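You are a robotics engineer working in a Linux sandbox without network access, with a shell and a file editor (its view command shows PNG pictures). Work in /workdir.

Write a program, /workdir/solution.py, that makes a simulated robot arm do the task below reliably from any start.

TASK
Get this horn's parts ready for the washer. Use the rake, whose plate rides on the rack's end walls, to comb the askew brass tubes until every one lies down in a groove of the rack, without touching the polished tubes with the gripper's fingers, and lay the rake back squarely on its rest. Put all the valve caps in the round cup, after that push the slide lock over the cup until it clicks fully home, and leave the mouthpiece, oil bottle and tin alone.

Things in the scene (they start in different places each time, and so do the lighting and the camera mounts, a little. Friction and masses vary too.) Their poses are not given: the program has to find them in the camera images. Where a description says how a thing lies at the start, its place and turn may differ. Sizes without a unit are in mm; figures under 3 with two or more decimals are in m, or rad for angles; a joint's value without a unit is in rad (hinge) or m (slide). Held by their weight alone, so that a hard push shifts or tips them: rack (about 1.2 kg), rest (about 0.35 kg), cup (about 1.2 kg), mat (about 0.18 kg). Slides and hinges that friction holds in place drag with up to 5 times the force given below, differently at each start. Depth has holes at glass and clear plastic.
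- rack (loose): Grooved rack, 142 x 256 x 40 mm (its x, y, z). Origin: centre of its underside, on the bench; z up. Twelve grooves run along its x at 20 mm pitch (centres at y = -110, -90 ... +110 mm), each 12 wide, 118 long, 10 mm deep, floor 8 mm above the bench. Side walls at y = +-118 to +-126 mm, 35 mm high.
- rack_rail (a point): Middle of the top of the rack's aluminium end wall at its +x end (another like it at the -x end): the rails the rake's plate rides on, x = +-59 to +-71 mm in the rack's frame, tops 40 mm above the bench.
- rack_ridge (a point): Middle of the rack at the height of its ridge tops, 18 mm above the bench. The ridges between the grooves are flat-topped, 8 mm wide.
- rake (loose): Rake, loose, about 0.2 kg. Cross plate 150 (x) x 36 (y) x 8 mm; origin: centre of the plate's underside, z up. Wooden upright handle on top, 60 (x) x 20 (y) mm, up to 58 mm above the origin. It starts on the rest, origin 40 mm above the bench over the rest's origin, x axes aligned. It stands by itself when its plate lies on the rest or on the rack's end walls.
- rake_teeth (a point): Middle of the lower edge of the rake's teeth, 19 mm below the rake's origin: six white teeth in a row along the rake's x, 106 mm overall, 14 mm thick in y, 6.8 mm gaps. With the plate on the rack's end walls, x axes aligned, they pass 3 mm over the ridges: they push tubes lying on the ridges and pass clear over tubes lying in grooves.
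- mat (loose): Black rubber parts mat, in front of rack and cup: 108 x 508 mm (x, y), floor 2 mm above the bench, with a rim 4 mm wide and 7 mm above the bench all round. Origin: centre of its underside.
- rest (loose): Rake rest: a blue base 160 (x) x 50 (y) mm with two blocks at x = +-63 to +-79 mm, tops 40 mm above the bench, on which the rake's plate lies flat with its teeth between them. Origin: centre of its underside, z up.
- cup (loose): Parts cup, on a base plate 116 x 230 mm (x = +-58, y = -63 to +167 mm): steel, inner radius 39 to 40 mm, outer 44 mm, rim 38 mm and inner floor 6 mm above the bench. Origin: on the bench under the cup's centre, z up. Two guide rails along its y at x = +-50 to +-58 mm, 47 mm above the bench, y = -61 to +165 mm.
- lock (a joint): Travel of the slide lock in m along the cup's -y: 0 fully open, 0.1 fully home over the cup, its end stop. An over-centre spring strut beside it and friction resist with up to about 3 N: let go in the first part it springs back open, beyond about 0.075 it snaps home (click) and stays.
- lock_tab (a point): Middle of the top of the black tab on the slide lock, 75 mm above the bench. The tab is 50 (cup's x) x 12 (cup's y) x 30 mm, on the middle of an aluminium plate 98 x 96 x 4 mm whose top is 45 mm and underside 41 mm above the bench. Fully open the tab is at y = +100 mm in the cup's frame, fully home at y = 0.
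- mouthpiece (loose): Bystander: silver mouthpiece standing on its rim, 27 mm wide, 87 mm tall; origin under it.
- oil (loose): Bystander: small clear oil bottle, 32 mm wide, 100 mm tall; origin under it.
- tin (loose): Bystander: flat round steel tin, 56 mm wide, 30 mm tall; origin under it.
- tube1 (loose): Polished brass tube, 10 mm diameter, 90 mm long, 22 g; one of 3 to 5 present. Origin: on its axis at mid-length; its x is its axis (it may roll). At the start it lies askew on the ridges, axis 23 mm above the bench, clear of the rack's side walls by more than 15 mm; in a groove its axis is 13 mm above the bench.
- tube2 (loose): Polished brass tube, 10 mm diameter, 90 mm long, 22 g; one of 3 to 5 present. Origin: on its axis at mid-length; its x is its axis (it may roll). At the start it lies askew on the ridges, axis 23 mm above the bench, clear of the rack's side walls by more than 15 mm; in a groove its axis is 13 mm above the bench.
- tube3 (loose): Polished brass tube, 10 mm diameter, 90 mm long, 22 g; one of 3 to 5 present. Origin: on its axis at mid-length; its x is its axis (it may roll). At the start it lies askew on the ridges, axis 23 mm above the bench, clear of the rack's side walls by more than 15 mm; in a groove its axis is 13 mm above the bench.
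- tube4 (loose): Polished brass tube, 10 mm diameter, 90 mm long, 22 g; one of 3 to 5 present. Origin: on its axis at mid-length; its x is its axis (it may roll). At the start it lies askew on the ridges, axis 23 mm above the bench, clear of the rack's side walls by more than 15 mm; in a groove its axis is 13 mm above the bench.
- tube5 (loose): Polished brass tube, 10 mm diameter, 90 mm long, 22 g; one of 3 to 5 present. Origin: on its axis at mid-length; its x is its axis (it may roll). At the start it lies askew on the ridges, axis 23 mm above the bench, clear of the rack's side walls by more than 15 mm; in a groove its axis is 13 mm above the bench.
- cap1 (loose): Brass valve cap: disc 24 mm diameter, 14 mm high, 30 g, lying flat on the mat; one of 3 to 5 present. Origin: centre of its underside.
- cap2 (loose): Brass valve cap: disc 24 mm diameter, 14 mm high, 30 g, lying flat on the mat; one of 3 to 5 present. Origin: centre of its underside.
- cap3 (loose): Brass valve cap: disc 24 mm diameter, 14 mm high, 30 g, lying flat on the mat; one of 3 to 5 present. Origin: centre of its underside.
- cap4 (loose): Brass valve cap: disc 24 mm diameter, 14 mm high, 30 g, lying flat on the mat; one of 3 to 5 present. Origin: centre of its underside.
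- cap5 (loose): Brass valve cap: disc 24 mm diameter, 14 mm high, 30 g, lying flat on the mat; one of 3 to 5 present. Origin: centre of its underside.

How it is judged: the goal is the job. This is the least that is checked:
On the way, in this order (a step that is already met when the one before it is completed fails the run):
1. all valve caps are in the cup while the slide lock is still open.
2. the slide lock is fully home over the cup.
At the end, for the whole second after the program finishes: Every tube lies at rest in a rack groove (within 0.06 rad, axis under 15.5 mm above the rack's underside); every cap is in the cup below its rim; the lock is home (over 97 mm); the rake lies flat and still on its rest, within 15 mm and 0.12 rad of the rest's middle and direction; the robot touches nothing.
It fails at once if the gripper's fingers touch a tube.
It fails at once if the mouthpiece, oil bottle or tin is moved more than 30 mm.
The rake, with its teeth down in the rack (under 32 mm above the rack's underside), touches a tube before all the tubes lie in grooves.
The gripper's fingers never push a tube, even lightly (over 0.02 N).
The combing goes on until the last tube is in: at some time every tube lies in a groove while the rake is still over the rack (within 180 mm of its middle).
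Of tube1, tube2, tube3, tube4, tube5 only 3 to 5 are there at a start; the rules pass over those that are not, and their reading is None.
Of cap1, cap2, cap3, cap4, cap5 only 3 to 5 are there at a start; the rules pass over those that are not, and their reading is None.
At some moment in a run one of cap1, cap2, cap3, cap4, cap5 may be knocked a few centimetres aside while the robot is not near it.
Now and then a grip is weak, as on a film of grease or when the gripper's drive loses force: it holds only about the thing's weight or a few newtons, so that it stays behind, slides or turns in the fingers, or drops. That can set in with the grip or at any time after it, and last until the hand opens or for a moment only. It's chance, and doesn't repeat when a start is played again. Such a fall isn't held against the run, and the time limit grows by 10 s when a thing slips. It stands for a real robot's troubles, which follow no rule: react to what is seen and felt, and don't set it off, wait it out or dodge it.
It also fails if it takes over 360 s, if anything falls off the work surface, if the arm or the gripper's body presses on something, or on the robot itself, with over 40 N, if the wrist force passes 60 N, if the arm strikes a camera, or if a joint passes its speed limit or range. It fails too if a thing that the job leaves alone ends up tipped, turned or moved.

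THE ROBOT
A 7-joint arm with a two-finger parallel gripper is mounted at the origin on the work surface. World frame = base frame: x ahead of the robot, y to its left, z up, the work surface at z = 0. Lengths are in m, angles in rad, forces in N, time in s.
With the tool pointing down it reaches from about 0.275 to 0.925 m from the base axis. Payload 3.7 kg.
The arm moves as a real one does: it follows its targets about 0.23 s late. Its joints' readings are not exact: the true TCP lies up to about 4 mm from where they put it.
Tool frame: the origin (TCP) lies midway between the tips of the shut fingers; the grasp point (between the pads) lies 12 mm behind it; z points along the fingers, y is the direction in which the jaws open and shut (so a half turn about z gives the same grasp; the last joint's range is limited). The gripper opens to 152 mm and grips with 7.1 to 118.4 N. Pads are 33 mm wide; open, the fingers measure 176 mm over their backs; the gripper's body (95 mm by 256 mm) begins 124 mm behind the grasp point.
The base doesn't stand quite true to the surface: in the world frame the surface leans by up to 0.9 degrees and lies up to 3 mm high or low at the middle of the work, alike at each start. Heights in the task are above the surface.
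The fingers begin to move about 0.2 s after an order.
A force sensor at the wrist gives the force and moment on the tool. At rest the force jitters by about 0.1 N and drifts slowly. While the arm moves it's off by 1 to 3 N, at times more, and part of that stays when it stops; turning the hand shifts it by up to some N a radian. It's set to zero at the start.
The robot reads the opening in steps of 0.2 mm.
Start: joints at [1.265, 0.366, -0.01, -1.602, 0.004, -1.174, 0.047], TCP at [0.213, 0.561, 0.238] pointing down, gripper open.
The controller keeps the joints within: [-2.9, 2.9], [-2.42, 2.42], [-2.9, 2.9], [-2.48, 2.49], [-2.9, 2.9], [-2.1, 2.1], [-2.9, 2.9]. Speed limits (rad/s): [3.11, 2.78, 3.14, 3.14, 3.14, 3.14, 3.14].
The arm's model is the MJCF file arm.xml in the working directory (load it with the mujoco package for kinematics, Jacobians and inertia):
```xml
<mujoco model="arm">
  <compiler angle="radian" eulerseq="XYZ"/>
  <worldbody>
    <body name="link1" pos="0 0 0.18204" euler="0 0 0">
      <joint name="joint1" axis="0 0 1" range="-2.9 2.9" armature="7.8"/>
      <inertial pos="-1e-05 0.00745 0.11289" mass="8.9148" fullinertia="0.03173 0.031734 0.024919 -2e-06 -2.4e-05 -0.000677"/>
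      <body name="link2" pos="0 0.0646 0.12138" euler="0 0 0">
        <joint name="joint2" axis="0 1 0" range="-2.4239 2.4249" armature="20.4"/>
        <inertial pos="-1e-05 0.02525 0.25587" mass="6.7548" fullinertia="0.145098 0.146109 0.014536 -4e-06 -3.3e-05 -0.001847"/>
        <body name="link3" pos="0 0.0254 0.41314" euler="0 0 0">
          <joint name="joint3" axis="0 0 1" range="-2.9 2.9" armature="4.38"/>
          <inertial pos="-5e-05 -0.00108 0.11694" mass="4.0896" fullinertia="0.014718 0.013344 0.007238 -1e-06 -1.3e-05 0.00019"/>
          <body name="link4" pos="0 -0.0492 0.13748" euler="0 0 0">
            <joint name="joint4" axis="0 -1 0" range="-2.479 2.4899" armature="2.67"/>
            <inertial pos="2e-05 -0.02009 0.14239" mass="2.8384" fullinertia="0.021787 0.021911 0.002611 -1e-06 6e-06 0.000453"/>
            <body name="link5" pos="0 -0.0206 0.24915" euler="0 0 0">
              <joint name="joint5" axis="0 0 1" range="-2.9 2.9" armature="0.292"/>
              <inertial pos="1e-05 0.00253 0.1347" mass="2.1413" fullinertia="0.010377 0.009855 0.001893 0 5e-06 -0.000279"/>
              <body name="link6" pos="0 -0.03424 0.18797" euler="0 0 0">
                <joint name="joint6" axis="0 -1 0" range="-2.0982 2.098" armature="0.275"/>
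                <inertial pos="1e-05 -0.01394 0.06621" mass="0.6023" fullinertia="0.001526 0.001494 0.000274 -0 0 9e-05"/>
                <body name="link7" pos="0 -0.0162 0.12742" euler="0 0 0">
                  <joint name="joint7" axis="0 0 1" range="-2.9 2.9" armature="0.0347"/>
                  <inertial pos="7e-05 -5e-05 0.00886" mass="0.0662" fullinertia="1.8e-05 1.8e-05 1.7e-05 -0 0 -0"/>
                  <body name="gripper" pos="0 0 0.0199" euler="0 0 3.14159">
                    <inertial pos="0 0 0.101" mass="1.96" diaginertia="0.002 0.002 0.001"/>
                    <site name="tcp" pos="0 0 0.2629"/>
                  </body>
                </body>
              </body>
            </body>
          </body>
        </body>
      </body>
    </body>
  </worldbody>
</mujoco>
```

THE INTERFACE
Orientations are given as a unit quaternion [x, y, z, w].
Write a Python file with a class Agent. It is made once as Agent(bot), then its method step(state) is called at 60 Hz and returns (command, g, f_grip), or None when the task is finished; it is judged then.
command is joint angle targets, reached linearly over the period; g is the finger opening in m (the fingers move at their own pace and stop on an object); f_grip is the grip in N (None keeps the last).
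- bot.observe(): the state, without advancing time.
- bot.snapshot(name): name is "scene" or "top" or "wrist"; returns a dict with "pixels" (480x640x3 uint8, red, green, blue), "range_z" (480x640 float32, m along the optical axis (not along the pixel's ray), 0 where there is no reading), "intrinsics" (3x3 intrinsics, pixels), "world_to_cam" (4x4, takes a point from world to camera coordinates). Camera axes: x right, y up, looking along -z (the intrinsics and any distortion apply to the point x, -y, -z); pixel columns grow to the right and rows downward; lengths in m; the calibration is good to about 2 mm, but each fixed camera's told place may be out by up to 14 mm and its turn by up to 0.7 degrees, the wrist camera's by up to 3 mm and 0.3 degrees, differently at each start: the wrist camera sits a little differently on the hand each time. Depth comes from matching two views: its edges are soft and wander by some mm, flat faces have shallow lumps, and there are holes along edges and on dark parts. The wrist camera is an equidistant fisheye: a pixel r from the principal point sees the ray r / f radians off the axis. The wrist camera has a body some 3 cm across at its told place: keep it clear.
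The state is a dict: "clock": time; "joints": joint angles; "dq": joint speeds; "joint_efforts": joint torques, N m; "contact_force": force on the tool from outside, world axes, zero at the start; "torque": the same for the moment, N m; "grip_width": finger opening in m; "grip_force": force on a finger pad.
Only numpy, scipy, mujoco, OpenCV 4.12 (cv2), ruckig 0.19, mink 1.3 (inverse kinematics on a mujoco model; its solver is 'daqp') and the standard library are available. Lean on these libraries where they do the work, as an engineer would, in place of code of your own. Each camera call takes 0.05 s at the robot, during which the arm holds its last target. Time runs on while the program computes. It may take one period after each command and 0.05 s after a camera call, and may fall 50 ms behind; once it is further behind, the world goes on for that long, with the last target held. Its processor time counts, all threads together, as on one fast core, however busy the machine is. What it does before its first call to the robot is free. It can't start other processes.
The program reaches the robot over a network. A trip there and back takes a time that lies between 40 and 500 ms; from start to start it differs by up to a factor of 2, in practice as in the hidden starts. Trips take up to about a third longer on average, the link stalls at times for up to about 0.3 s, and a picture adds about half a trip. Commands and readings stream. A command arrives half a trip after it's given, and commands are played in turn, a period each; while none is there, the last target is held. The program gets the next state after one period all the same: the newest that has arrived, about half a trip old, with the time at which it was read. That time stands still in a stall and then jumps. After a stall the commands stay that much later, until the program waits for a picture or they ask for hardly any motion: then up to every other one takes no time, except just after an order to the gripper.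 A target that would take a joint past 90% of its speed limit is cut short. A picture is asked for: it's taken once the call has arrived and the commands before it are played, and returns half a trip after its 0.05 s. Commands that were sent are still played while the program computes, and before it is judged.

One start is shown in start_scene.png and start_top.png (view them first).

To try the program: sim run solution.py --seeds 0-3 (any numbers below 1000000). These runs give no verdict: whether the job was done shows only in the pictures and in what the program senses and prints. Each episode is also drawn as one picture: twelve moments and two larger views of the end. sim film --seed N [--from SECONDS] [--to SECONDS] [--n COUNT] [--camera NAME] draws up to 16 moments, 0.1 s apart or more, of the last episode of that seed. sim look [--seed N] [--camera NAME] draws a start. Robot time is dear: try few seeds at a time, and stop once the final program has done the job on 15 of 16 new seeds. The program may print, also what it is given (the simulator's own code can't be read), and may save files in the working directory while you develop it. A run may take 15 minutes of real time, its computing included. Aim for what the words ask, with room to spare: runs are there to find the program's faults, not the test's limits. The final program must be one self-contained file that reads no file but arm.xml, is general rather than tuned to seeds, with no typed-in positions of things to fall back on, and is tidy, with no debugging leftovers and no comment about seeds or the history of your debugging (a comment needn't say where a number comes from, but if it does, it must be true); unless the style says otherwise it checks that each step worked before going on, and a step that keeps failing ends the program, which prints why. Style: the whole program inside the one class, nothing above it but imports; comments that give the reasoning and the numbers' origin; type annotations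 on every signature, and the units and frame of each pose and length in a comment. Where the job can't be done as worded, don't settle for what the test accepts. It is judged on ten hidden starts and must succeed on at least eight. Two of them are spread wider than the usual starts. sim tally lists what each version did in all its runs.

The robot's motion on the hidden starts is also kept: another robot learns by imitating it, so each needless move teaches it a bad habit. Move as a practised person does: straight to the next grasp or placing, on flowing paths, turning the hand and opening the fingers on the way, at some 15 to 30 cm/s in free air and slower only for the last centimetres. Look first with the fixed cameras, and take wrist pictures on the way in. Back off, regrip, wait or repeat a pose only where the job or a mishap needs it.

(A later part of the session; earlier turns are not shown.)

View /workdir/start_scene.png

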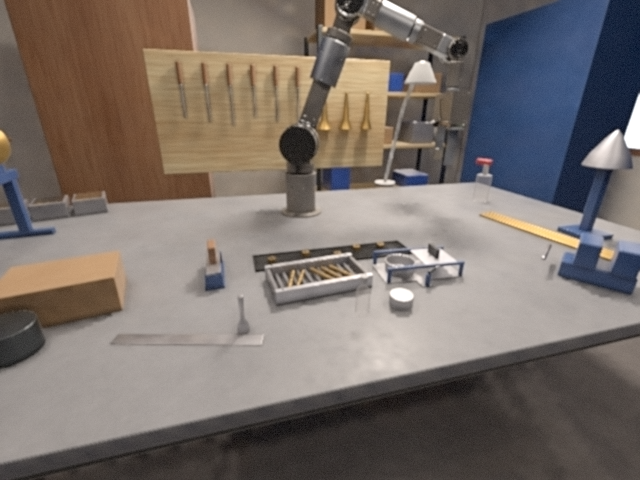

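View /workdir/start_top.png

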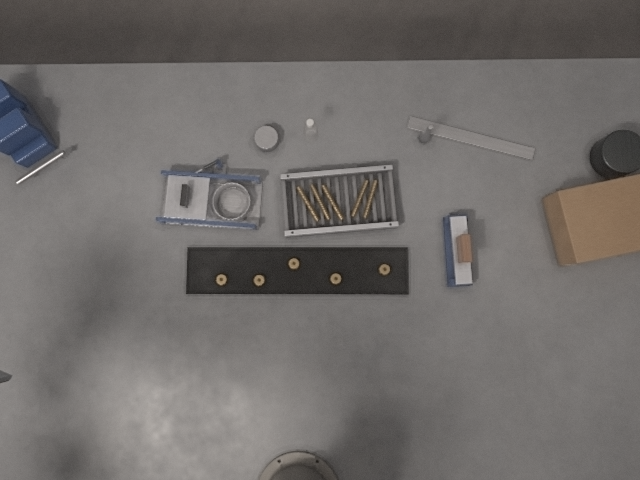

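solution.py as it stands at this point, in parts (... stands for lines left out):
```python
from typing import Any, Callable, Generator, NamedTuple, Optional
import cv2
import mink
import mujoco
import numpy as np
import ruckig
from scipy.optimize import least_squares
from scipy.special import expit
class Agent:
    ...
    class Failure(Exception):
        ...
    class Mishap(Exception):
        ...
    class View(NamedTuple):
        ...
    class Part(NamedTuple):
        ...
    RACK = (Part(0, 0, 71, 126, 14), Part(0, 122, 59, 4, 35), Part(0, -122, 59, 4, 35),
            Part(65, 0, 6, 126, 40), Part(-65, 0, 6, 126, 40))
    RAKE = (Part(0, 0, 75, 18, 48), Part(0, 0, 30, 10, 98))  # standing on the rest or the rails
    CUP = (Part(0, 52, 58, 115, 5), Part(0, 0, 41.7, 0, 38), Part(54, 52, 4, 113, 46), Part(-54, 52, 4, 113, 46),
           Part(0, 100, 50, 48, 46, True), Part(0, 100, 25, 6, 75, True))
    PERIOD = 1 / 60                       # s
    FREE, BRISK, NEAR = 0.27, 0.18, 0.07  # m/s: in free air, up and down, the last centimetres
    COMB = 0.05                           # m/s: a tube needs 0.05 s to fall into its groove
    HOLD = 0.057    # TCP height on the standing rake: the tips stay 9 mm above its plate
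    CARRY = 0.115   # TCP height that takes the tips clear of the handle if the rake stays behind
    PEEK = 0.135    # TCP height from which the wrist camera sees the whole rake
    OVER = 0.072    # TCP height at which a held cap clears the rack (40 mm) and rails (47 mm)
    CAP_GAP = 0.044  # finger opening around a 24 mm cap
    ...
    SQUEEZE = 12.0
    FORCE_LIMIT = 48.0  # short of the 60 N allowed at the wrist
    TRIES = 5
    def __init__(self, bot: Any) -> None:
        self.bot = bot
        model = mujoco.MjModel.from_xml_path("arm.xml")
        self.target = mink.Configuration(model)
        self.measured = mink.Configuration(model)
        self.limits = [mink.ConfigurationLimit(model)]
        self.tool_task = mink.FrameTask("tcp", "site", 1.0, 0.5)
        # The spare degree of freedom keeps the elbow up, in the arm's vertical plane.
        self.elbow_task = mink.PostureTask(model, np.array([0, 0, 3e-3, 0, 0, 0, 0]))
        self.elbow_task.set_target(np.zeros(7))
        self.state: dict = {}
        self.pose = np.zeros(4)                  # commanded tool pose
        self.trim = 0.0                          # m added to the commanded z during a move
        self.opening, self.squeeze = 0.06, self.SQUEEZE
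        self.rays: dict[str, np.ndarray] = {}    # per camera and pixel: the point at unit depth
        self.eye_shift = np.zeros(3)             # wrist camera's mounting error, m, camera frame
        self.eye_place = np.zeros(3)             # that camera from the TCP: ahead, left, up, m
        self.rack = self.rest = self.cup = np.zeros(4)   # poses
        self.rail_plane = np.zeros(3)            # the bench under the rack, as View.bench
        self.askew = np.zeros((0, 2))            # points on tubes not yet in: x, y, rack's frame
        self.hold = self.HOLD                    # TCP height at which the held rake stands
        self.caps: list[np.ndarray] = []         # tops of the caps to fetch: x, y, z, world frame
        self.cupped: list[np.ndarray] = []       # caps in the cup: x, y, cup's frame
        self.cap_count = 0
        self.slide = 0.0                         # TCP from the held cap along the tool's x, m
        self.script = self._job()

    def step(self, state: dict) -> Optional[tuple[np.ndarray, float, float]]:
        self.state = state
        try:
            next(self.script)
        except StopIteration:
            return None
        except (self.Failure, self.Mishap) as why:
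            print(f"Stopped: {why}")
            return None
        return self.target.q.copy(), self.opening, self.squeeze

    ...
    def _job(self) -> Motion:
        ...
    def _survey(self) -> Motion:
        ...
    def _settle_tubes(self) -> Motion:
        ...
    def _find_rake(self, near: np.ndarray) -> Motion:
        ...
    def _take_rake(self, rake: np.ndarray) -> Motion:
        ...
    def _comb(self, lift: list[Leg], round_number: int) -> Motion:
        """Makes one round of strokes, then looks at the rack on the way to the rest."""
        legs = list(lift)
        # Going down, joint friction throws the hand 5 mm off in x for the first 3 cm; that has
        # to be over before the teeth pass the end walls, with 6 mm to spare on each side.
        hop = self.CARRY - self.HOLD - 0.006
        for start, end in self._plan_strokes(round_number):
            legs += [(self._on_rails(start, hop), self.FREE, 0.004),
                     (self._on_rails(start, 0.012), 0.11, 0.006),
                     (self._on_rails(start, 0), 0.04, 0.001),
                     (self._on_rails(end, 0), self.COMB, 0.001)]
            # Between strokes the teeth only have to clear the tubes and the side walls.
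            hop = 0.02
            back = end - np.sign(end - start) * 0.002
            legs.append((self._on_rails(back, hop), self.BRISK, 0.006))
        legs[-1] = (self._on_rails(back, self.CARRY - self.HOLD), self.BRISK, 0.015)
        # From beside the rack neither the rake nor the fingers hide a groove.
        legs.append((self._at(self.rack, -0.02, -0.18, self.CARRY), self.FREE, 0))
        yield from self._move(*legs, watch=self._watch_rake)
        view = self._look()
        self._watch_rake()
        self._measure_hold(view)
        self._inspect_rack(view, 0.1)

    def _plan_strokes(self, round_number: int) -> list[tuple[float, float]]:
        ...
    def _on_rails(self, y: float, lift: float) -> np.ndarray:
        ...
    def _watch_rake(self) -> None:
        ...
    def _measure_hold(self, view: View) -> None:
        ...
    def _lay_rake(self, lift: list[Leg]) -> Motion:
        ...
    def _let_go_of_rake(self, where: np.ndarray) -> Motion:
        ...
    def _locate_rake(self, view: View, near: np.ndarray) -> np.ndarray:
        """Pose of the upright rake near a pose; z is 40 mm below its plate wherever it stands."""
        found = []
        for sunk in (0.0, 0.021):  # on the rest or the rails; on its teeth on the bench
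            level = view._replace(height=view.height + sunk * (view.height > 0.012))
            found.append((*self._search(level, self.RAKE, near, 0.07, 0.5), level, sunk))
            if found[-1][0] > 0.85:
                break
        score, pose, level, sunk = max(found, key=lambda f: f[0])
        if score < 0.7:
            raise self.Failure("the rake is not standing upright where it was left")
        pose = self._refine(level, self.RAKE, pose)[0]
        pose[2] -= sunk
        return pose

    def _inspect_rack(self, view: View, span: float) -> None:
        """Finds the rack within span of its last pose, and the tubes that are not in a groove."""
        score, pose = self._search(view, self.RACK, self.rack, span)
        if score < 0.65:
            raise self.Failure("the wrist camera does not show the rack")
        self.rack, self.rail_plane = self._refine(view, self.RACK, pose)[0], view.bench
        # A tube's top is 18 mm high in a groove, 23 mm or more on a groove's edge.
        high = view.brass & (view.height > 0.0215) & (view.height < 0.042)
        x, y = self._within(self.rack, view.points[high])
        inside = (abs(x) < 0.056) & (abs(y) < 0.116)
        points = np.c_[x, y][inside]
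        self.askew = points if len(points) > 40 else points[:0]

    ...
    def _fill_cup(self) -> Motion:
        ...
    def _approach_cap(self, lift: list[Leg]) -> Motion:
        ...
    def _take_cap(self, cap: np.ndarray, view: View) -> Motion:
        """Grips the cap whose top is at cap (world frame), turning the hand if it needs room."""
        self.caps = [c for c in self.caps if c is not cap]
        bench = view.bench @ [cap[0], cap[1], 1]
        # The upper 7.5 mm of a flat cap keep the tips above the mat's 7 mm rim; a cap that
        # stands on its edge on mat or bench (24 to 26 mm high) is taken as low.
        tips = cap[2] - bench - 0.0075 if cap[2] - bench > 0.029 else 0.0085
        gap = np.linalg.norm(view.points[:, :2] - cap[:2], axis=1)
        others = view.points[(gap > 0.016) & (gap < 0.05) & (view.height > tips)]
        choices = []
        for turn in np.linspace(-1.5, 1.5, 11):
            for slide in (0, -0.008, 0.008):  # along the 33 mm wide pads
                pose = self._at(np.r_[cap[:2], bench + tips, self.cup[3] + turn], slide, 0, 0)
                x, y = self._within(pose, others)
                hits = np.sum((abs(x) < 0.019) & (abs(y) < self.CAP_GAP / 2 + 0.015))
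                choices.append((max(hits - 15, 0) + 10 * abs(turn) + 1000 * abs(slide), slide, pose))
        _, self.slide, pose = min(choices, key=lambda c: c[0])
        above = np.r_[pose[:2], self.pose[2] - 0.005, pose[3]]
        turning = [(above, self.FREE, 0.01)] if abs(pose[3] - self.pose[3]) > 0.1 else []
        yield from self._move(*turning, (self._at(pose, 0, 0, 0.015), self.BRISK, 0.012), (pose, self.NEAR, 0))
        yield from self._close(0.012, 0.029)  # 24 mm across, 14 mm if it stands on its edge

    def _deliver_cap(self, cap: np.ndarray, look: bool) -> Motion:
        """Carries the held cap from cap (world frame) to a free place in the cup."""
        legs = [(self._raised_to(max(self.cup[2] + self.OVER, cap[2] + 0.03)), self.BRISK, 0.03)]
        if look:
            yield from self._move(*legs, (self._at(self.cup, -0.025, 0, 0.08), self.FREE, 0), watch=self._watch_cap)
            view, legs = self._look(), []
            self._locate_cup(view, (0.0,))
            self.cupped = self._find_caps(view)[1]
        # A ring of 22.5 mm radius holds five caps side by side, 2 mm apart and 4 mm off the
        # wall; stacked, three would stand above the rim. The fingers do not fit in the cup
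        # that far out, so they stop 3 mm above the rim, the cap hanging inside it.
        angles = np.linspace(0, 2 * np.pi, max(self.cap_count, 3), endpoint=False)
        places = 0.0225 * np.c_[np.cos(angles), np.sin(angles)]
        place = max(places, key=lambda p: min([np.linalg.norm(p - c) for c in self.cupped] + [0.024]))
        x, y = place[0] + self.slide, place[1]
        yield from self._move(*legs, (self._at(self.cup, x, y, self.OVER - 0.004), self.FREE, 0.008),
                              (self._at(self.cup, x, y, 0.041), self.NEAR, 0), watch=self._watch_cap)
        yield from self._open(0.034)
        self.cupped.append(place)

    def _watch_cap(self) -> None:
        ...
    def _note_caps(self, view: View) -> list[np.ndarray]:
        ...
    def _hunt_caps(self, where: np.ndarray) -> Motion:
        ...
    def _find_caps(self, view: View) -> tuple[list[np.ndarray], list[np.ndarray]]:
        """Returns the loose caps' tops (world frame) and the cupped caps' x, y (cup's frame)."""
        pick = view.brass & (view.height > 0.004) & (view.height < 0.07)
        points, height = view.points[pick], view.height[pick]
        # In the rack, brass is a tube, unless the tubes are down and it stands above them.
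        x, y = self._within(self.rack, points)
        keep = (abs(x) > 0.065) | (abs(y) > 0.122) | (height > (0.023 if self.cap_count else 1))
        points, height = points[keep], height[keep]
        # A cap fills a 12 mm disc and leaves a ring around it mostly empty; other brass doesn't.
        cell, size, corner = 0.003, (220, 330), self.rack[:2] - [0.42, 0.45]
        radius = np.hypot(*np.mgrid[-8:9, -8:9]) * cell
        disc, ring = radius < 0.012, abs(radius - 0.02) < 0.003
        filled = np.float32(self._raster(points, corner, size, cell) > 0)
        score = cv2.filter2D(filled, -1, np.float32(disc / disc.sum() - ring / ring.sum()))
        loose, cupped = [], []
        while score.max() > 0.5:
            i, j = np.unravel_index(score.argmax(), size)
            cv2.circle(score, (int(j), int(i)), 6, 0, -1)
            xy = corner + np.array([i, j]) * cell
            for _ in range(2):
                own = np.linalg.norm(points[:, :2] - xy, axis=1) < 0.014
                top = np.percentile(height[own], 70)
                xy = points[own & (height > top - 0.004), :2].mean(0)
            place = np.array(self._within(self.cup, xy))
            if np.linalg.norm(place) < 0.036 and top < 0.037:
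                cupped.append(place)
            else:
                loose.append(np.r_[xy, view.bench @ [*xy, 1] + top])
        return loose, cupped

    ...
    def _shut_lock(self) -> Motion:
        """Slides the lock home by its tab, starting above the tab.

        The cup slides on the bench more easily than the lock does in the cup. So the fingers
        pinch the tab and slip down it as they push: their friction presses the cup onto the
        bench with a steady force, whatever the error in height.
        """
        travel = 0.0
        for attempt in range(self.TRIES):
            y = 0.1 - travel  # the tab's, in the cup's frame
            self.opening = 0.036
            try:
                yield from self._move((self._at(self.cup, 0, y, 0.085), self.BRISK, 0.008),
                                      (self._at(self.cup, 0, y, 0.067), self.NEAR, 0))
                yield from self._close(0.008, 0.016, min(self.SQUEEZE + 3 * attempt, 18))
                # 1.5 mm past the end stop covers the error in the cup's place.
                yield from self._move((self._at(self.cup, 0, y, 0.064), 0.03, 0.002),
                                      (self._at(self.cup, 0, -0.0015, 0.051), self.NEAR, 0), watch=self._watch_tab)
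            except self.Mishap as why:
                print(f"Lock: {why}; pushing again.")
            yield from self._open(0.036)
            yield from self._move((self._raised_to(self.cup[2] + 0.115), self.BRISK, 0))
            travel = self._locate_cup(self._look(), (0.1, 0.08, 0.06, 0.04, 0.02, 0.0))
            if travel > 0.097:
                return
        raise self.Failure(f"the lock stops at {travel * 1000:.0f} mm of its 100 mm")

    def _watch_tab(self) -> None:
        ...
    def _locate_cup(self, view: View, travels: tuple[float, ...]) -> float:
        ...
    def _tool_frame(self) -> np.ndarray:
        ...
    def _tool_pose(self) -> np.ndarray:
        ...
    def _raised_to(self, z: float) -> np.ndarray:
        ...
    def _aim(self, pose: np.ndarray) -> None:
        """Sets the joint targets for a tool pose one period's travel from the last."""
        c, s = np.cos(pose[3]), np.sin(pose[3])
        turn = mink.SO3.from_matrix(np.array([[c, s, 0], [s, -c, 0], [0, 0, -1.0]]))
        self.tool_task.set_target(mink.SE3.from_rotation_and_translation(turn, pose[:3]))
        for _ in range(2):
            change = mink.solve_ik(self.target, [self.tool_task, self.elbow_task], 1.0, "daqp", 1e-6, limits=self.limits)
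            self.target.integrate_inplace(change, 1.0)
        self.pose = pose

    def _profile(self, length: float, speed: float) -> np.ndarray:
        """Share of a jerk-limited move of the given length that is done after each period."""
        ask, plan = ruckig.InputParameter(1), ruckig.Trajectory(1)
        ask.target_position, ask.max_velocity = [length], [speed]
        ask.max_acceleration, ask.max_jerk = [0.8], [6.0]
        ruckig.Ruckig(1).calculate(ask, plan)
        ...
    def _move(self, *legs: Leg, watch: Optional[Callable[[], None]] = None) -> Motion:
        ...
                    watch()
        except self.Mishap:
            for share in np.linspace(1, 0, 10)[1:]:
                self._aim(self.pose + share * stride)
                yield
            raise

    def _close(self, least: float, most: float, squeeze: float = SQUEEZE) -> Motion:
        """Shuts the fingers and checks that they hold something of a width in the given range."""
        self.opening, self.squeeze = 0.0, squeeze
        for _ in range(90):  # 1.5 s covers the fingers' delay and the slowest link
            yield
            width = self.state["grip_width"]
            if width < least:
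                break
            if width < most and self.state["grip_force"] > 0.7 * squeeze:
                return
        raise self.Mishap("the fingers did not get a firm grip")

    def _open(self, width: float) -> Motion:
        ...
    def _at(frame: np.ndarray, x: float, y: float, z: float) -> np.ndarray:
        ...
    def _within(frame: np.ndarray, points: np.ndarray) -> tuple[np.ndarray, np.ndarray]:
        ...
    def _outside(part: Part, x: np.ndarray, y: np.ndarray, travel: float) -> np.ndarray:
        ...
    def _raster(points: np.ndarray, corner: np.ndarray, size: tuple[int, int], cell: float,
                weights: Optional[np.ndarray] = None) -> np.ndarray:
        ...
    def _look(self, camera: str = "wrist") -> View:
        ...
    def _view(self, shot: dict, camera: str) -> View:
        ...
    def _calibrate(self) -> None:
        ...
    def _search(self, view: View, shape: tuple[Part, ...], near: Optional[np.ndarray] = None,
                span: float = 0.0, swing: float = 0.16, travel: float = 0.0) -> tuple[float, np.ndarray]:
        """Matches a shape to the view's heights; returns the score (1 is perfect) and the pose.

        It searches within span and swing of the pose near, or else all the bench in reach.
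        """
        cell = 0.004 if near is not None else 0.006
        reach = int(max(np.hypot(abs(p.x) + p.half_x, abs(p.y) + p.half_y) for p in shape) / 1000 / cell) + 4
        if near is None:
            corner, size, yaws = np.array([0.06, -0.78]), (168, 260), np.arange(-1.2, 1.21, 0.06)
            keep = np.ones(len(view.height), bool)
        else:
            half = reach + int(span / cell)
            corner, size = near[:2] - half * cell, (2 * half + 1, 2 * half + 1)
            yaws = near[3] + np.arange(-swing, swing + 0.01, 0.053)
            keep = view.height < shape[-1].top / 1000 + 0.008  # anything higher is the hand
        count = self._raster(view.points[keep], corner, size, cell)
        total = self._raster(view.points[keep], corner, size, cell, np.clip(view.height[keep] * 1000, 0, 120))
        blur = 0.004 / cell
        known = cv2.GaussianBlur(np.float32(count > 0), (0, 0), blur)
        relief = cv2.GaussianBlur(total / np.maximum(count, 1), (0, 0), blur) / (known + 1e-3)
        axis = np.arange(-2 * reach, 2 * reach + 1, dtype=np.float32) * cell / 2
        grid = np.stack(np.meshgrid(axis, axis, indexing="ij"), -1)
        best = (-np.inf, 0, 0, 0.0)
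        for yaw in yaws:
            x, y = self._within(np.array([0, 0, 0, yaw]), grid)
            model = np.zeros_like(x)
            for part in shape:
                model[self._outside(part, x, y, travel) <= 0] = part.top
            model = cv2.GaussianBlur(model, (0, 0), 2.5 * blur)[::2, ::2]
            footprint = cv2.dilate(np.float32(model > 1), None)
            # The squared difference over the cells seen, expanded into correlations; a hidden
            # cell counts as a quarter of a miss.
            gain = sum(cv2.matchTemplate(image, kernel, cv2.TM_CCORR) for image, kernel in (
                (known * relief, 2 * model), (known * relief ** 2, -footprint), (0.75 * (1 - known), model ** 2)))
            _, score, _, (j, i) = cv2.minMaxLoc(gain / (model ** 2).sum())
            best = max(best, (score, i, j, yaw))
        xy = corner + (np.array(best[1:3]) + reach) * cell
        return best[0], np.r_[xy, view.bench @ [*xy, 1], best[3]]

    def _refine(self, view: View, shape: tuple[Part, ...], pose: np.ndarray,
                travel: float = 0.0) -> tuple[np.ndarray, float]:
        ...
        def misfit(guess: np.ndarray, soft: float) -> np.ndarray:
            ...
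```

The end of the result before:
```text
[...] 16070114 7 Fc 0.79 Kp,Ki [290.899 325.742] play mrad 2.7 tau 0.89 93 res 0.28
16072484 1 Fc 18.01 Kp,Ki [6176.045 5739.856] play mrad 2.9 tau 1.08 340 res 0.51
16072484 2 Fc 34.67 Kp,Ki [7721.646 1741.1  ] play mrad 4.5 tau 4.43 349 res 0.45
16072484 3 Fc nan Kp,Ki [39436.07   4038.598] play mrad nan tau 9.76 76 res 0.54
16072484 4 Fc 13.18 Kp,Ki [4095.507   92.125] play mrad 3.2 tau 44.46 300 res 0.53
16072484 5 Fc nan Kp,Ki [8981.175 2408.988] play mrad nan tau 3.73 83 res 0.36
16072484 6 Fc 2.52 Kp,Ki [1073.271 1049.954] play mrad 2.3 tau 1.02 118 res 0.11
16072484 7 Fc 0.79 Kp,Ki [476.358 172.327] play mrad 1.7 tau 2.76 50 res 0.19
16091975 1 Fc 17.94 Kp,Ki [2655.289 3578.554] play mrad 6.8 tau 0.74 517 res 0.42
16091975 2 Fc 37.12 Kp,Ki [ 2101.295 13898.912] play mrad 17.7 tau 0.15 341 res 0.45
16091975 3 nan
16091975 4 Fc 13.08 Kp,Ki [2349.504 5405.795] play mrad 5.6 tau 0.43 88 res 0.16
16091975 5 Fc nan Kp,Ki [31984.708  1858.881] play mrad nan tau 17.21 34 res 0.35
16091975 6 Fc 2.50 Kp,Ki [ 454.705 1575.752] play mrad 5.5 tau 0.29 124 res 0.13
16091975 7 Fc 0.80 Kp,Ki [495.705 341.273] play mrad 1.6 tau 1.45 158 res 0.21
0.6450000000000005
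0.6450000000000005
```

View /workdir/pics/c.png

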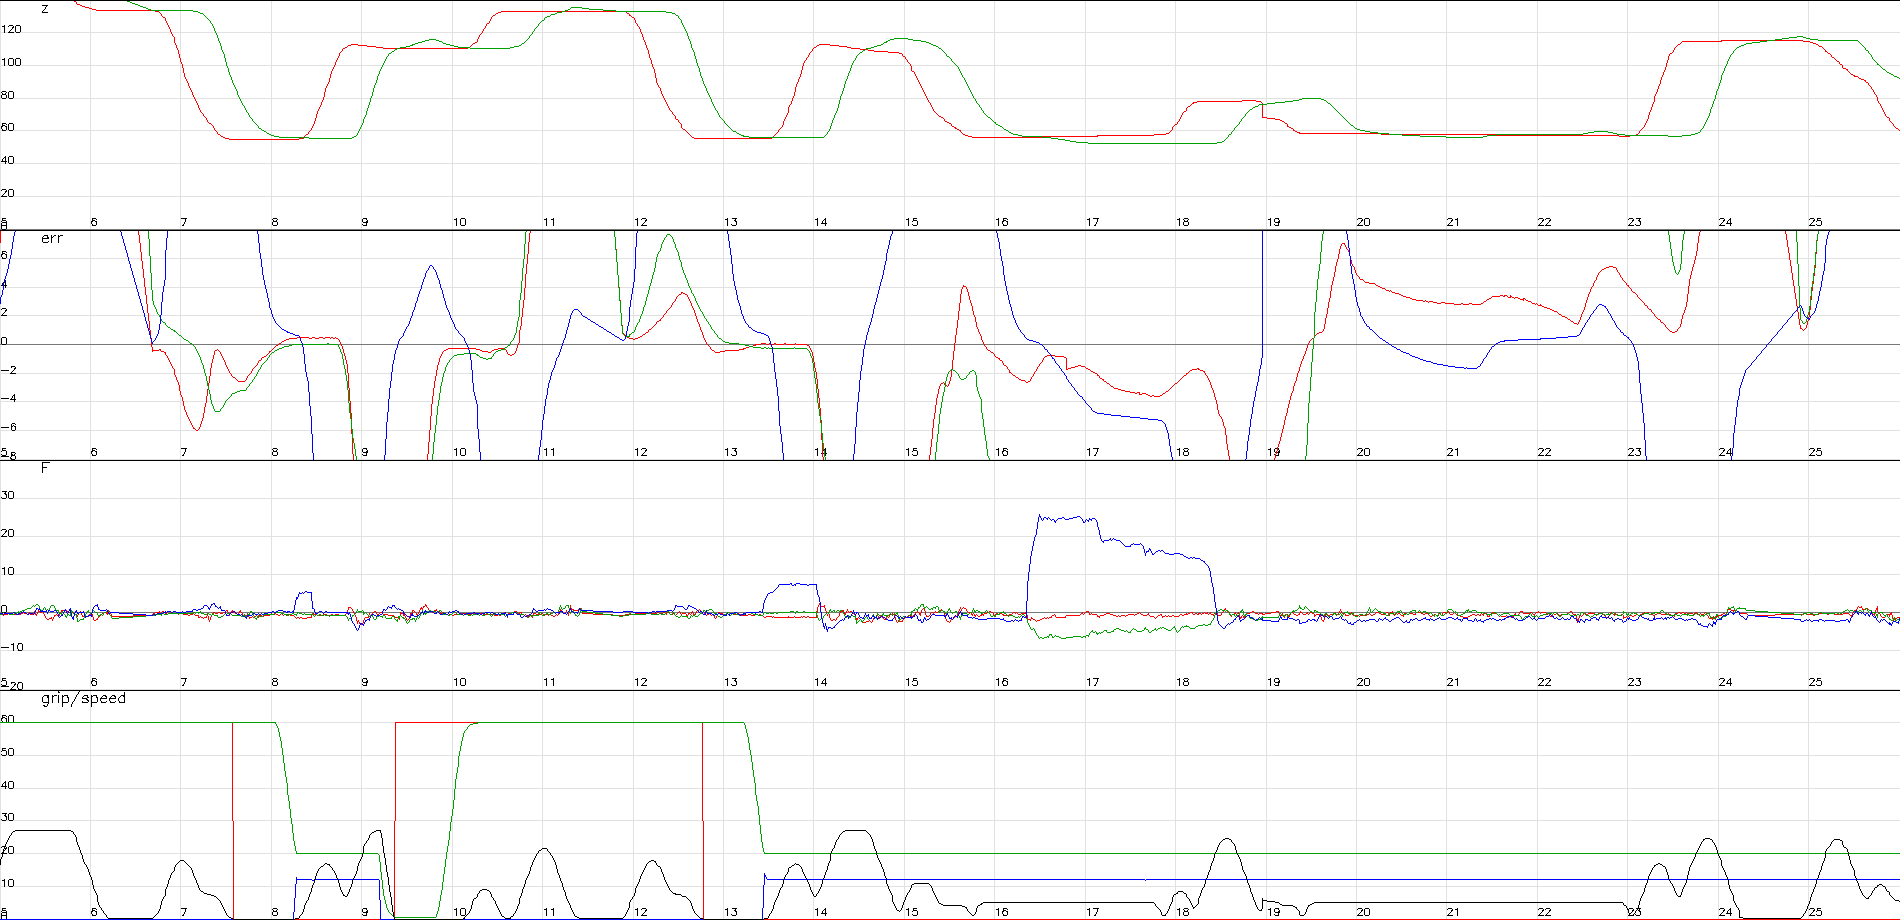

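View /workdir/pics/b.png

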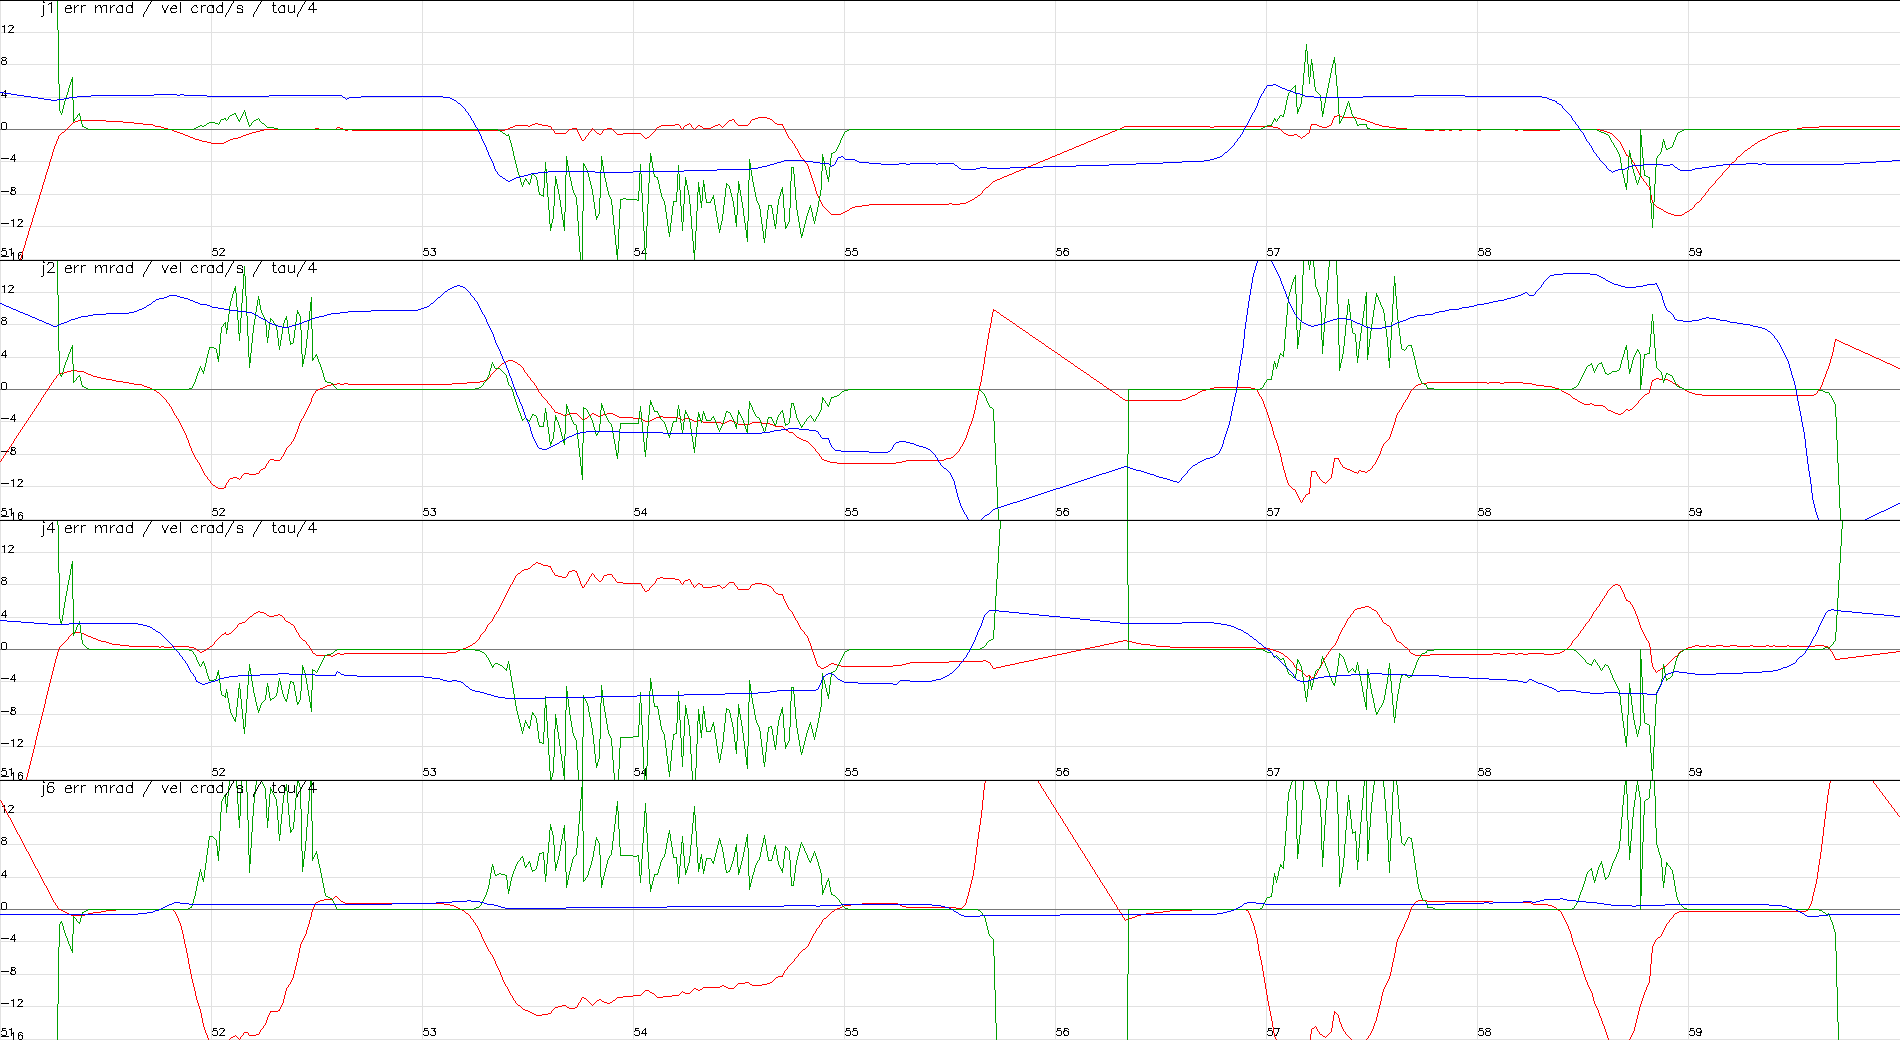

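```bash
cd /workdir; cat > ed.py <<'E'
class Ed:
    def __init__(s): s.t=open('/workdir/solution.py').read()
    def r(s,a,b):
        assert s.t.count(a)==1,(s.t.count(a),a); s.t=s.t.replace(a,b)
    def between(s,a,b,new):
        i=s.t.index(a);j=s.t.index(b,i);s.t=s.t[:i]+new+s.t[j:]
    def w(s): open('/workdir/solution.py','w').write(s.t)
E
python - <<'E'
from ed import Ed
e=Ed()
e.r("""    TRIES = 5
""","""    TRIES = 5
    # Measured from the joints' torques and errors: friction takes about 5 mrad of servo error
    # to overcome, and the servo's integral takes that over in about 0.3 s, but not while the
    # hand presses on something.
    PLAY, PLAY_TIME = 0.0045, 0.3
""")
e.r("""        self.trim = 0.0     ""","""        self.drive = np.zeros(7)                 # each joint's last direction, -1 to 1
        self.lead = np.zeros(7)                  # rad added to the joint targets against friction
        self.pressing = False                    # whether the hand is meant to press on something
        self.trim = 0.0     """)
e.r("""        self.state = state
        try:
""","""        self.state = state
        if not self.pressing and np.linalg.norm(state["contact_force"]) < 8:
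            self.lead *= 1 - self.PERIOD / self.PLAY_TIME
        try:
""")
e.r("return self.target.q.copy(), self.opening","return self.target.q + self.lead, self.opening")
e.r("""        for _ in range(2):
            change = mink""","""        before = self.target.q
        for _ in range(2):
            change = mink""")
e.r("""        self.pose = pose

""","""        self.pose = pose
        # A joint that reverses would stick while the others go on, throwing the hand 5 mm off
        # its path; its target is led through the play instead.
        drive = np.clip(self.drive + (self.target.q - before) / 0.0004, -1, 1)
        self.lead += self.PLAY * (drive - self.drive)
        self.drive = drive

""")
e.between("        # Going down, joint friction","        legs[-1] =","""        hop = self.CARRY - self.HOLD - 0.01
        for start, end in self._plan_strokes(round_number):
            way = np.sign(end - start)
            # The plate touches down with the stroke already under way, so that no joint has to
            # reverse under load; at the end the teeth draw back a little from what they push.
            legs += [(self._on_rails(start, hop), self.FREE, 0.004),
                     (self._on_rails(start, 0.002), self.NEAR + 0.03, 0.0015),
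                     (self._on_rails(start + way * 0.012, 0), self.COMB, 0.004),
                     (self._on_rails(end, 0), self.COMB, 0.001)]
            hop = 0.02  # between strokes the teeth only have to clear tubes and side walls
            back = end - way * 0.002
            legs.append((self._on_rails(back, hop), self.BRISK, 0.006))
""")
e.between('''        """Pose of the upright rake near''',"    def _inspect_rack",'''        """Pose of the upright rake near a pose; z is 40 mm below its plate wherever it stands."""
        score, pose = self._search(view, self.RAKE, near, 0.07, 0.32)
        x, y = self._within(pose, view.points)
        handle = view.height[(abs(x) < 0.026) & (abs(y) < 0.006) & (view.height > 0.07) & (view.height < 0.112)]
        if score < 0.6 or len(handle) < 50:
            raise self.Failure("the rake is not standing upright where it was left")
        # After a slip it may stand higher, on a tube, or lower, on the bench.
        lift = float(np.median(handle)) - 0.098
        lift *= abs(lift) > 0.003
        pose = self._refine(view._replace(height=view.height - lift), self.RAKE, pose)[0]
        return pose + [0, 0, lift, 0]

''')
e.r("shape[-1].top / 1000 + 0.008","shape[-1].top / 1000 + 0.012")
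e.between("        gap = np.linalg.norm(view.points[:, :2] - cap[:2]","        yield from self._close(0.012","""        choices = [(turn, slide, self._at(np.r_[cap[:2], bench + tips, self.cup[3] + turn], slide, 0, 0))
                   for turn in np.linspace(0, 1.5, 6).repeat(2)[1:] * (-1) ** np.arange(11)
                   for slide in (0, -0.008, 0.008)]  # along the 33 mm wide pads
        room = []
        for choice in choices:  # least turn first
            room.append(self._finger_room(choice[2], tips))
            if room[-1] > 0.003:
                break
        if max(room) < 0:
            raise self.Failure("a cap lies where the fingers cannot get around it")
        turn, self.slide, pose = choices[int(np.argmax(room))]
        turning = [(np.r_[pose[:2], self.pose[2] - 0.005, pose[3]], self.FREE, 0.01)] if turn else []
        yield from self._move(*turning, (self._at(pose, 0, 0, 0.015), self.BRISK, 0.012), (pose, self.NEAR, 0))
""")
e.r("""    def _deliver_cap(""",'''    def _finger_room(self, pose: np.ndarray, tips: float) -> float:
        """Distance from the open fingers at a tool pose to what stands above the height tips."""
        half = self.CAP_GAP / 2  # each finger is 33 mm wide and 12 mm thick
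        outline = np.array([self._at(pose, x, side * y, 0) for x in np.linspace(-0.0165, 0.0165, 7)
                            for y in (half, half + 0.006, half + 0.012) for side in (-1, 1)])
        gaps = [np.linalg.norm(outline[:, :2] - other[:2], axis=1).min() - 0.012 for other in self.caps]
        for shape, frame in ((self.RACK, self.rack), (self.CUP, self.cup), (self.RAKE, self.rest)):
            gaps += [self._outside(part, *self._within(frame, outline), 0).min() / 1000
                     for part in shape if part.top / 1000 > tips - 0.002]
        return min(gaps)

    def _deliver_cap(''')
e.between("                # 1.5 mm past the end stop","            yield from self._open(0.036)","""                # 3 mm past the end stop covers the arm's give and the error in the cup's place.
                self.pressing = True
                yield from self._move((self._at(self.cup, 0, y, 0.064), 0.03, 0.002),
                                      (self._at(self.cup, 0, -0.003 - 0.002 * attempt, 0.054), self.NEAR, 0),
                                      watch=self._watch_tab)
                yield from self._catch_up()
            except self.Mishap as why:
                print(f"Lock: {why}; pushing again.")
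            self.pressing = False
""")
e.r("""    def _close(self""",'''    def _catch_up(self) -> Motion:
        """Waits, a second at most, until the lagging arm has all but finished its move."""
        for tick in range(60):
            yield
            if tick > 12 and abs(self.state["dq"]).max() < 0.05:
                return

    def _close(self''')
e.w()
E
sed -i 's/st\[.grip_force.\], s.target.q,/st["grip_force"], s.target.q,/' devtail.py; cat solution.py devtail.py > dev.py; sim run dev.py --seeds 3-4
```

```text
seed 3: ran (52.22 s, 0.47 s of it while the program computed)
  peaks (forces smoothed over 0.04 s; joint_speed as a share of its limit): {'wrist_N': 27.57, 'joint_speed': 0.2}
  printed:
    [4.0] rack [ 0.6203 -0.047   0.0005  0.0099] askew 3551 (np.float32(-0.095), np.float32(0.092)) hold 0.057 trim 0.0 sc 0.84
    [6.3] rake [ 0.4862 -0.4227 -0.002  -0.2487] 0.93
    [19.3] rack [ 0.6216 -0.0488  0.0004  0.0105] askew 0  hold 0.0574 trim 0.0003 sc 0.86
    [22.1] rake [ 0.4848 -0.4226 -0.0022 -0.2441] 0.81
    [28.4] cup [0.6296 0.2111 0.0022 0.0609] 0.001 0.88 cupped 0 / 3
    [45.1] cup [0.6286 0.214  0.0019 0.0621] 0.0018 0.89 cupped 3 / 3
    [50.3] cup [0.6292 0.2156 0.0022 0.0612] 0.1014 0.84 cupped 0 / 3
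    Done: tubes in their grooves, rake on its rest, caps in the cup, lock home.
    saved 16315780
seed 4: ran (71.53 s, 0.54 s of it while the program computed)
  peaks (forces smoothed over 0.04 s; joint_speed as a share of its limit): {'wrist_N': 25.26, 'joint_speed': 0.36}
  printed:
    [3.8] rack [ 0.6103  0.0086  0.0005 -0.1074] askew 2997 (np.float32(-0.065), np.float32(0.09)) hold 0.057 trim 0.0 sc 0.84
    [5.8] rake [ 0.623  -0.2678 -0.0018 -0.2414] 0.94
    [18.1] rack [ 0.6111  0.0066  0.0004 -0.1078] askew 0  hold 0.058 trim 0.0023 sc 0.87
    [20.5] rake [ 0.6223 -0.2673 -0.0021 -0.2419] 0.82
    [26.8] cup [ 0.5979  0.2635  0.0022 -0.052 ] 0.001 0.88 cupped 0 / 5
    [53.1] cup [ 0.5973  0.2658  0.002  -0.0478] 0.0014 0.87 cupped 3 / 5
    [60.1] cup [ 0.5923  0.2745  0.0021 -0.0533] 0.0016 0.88 cupped 4 / 5
    [64.5] cup [ 0.5922  0.2744  0.0021 -0.0532] 0.0014 0.89 cupped 5 / 5
    [69.6] cup [ 0.5931  0.2756  0.0024 -0.0532] 0.1011 0.83 cupped 0 / 5
    Done: tubes in their grooves, rake on its rest, caps in the cup, lock home.
    saved 16339800
seed 3 drawn, picture: /workdir/pics/film_15_3.png
seed 4 drawn, picture: /workdir/pics/film_15_4.png
2 run
```

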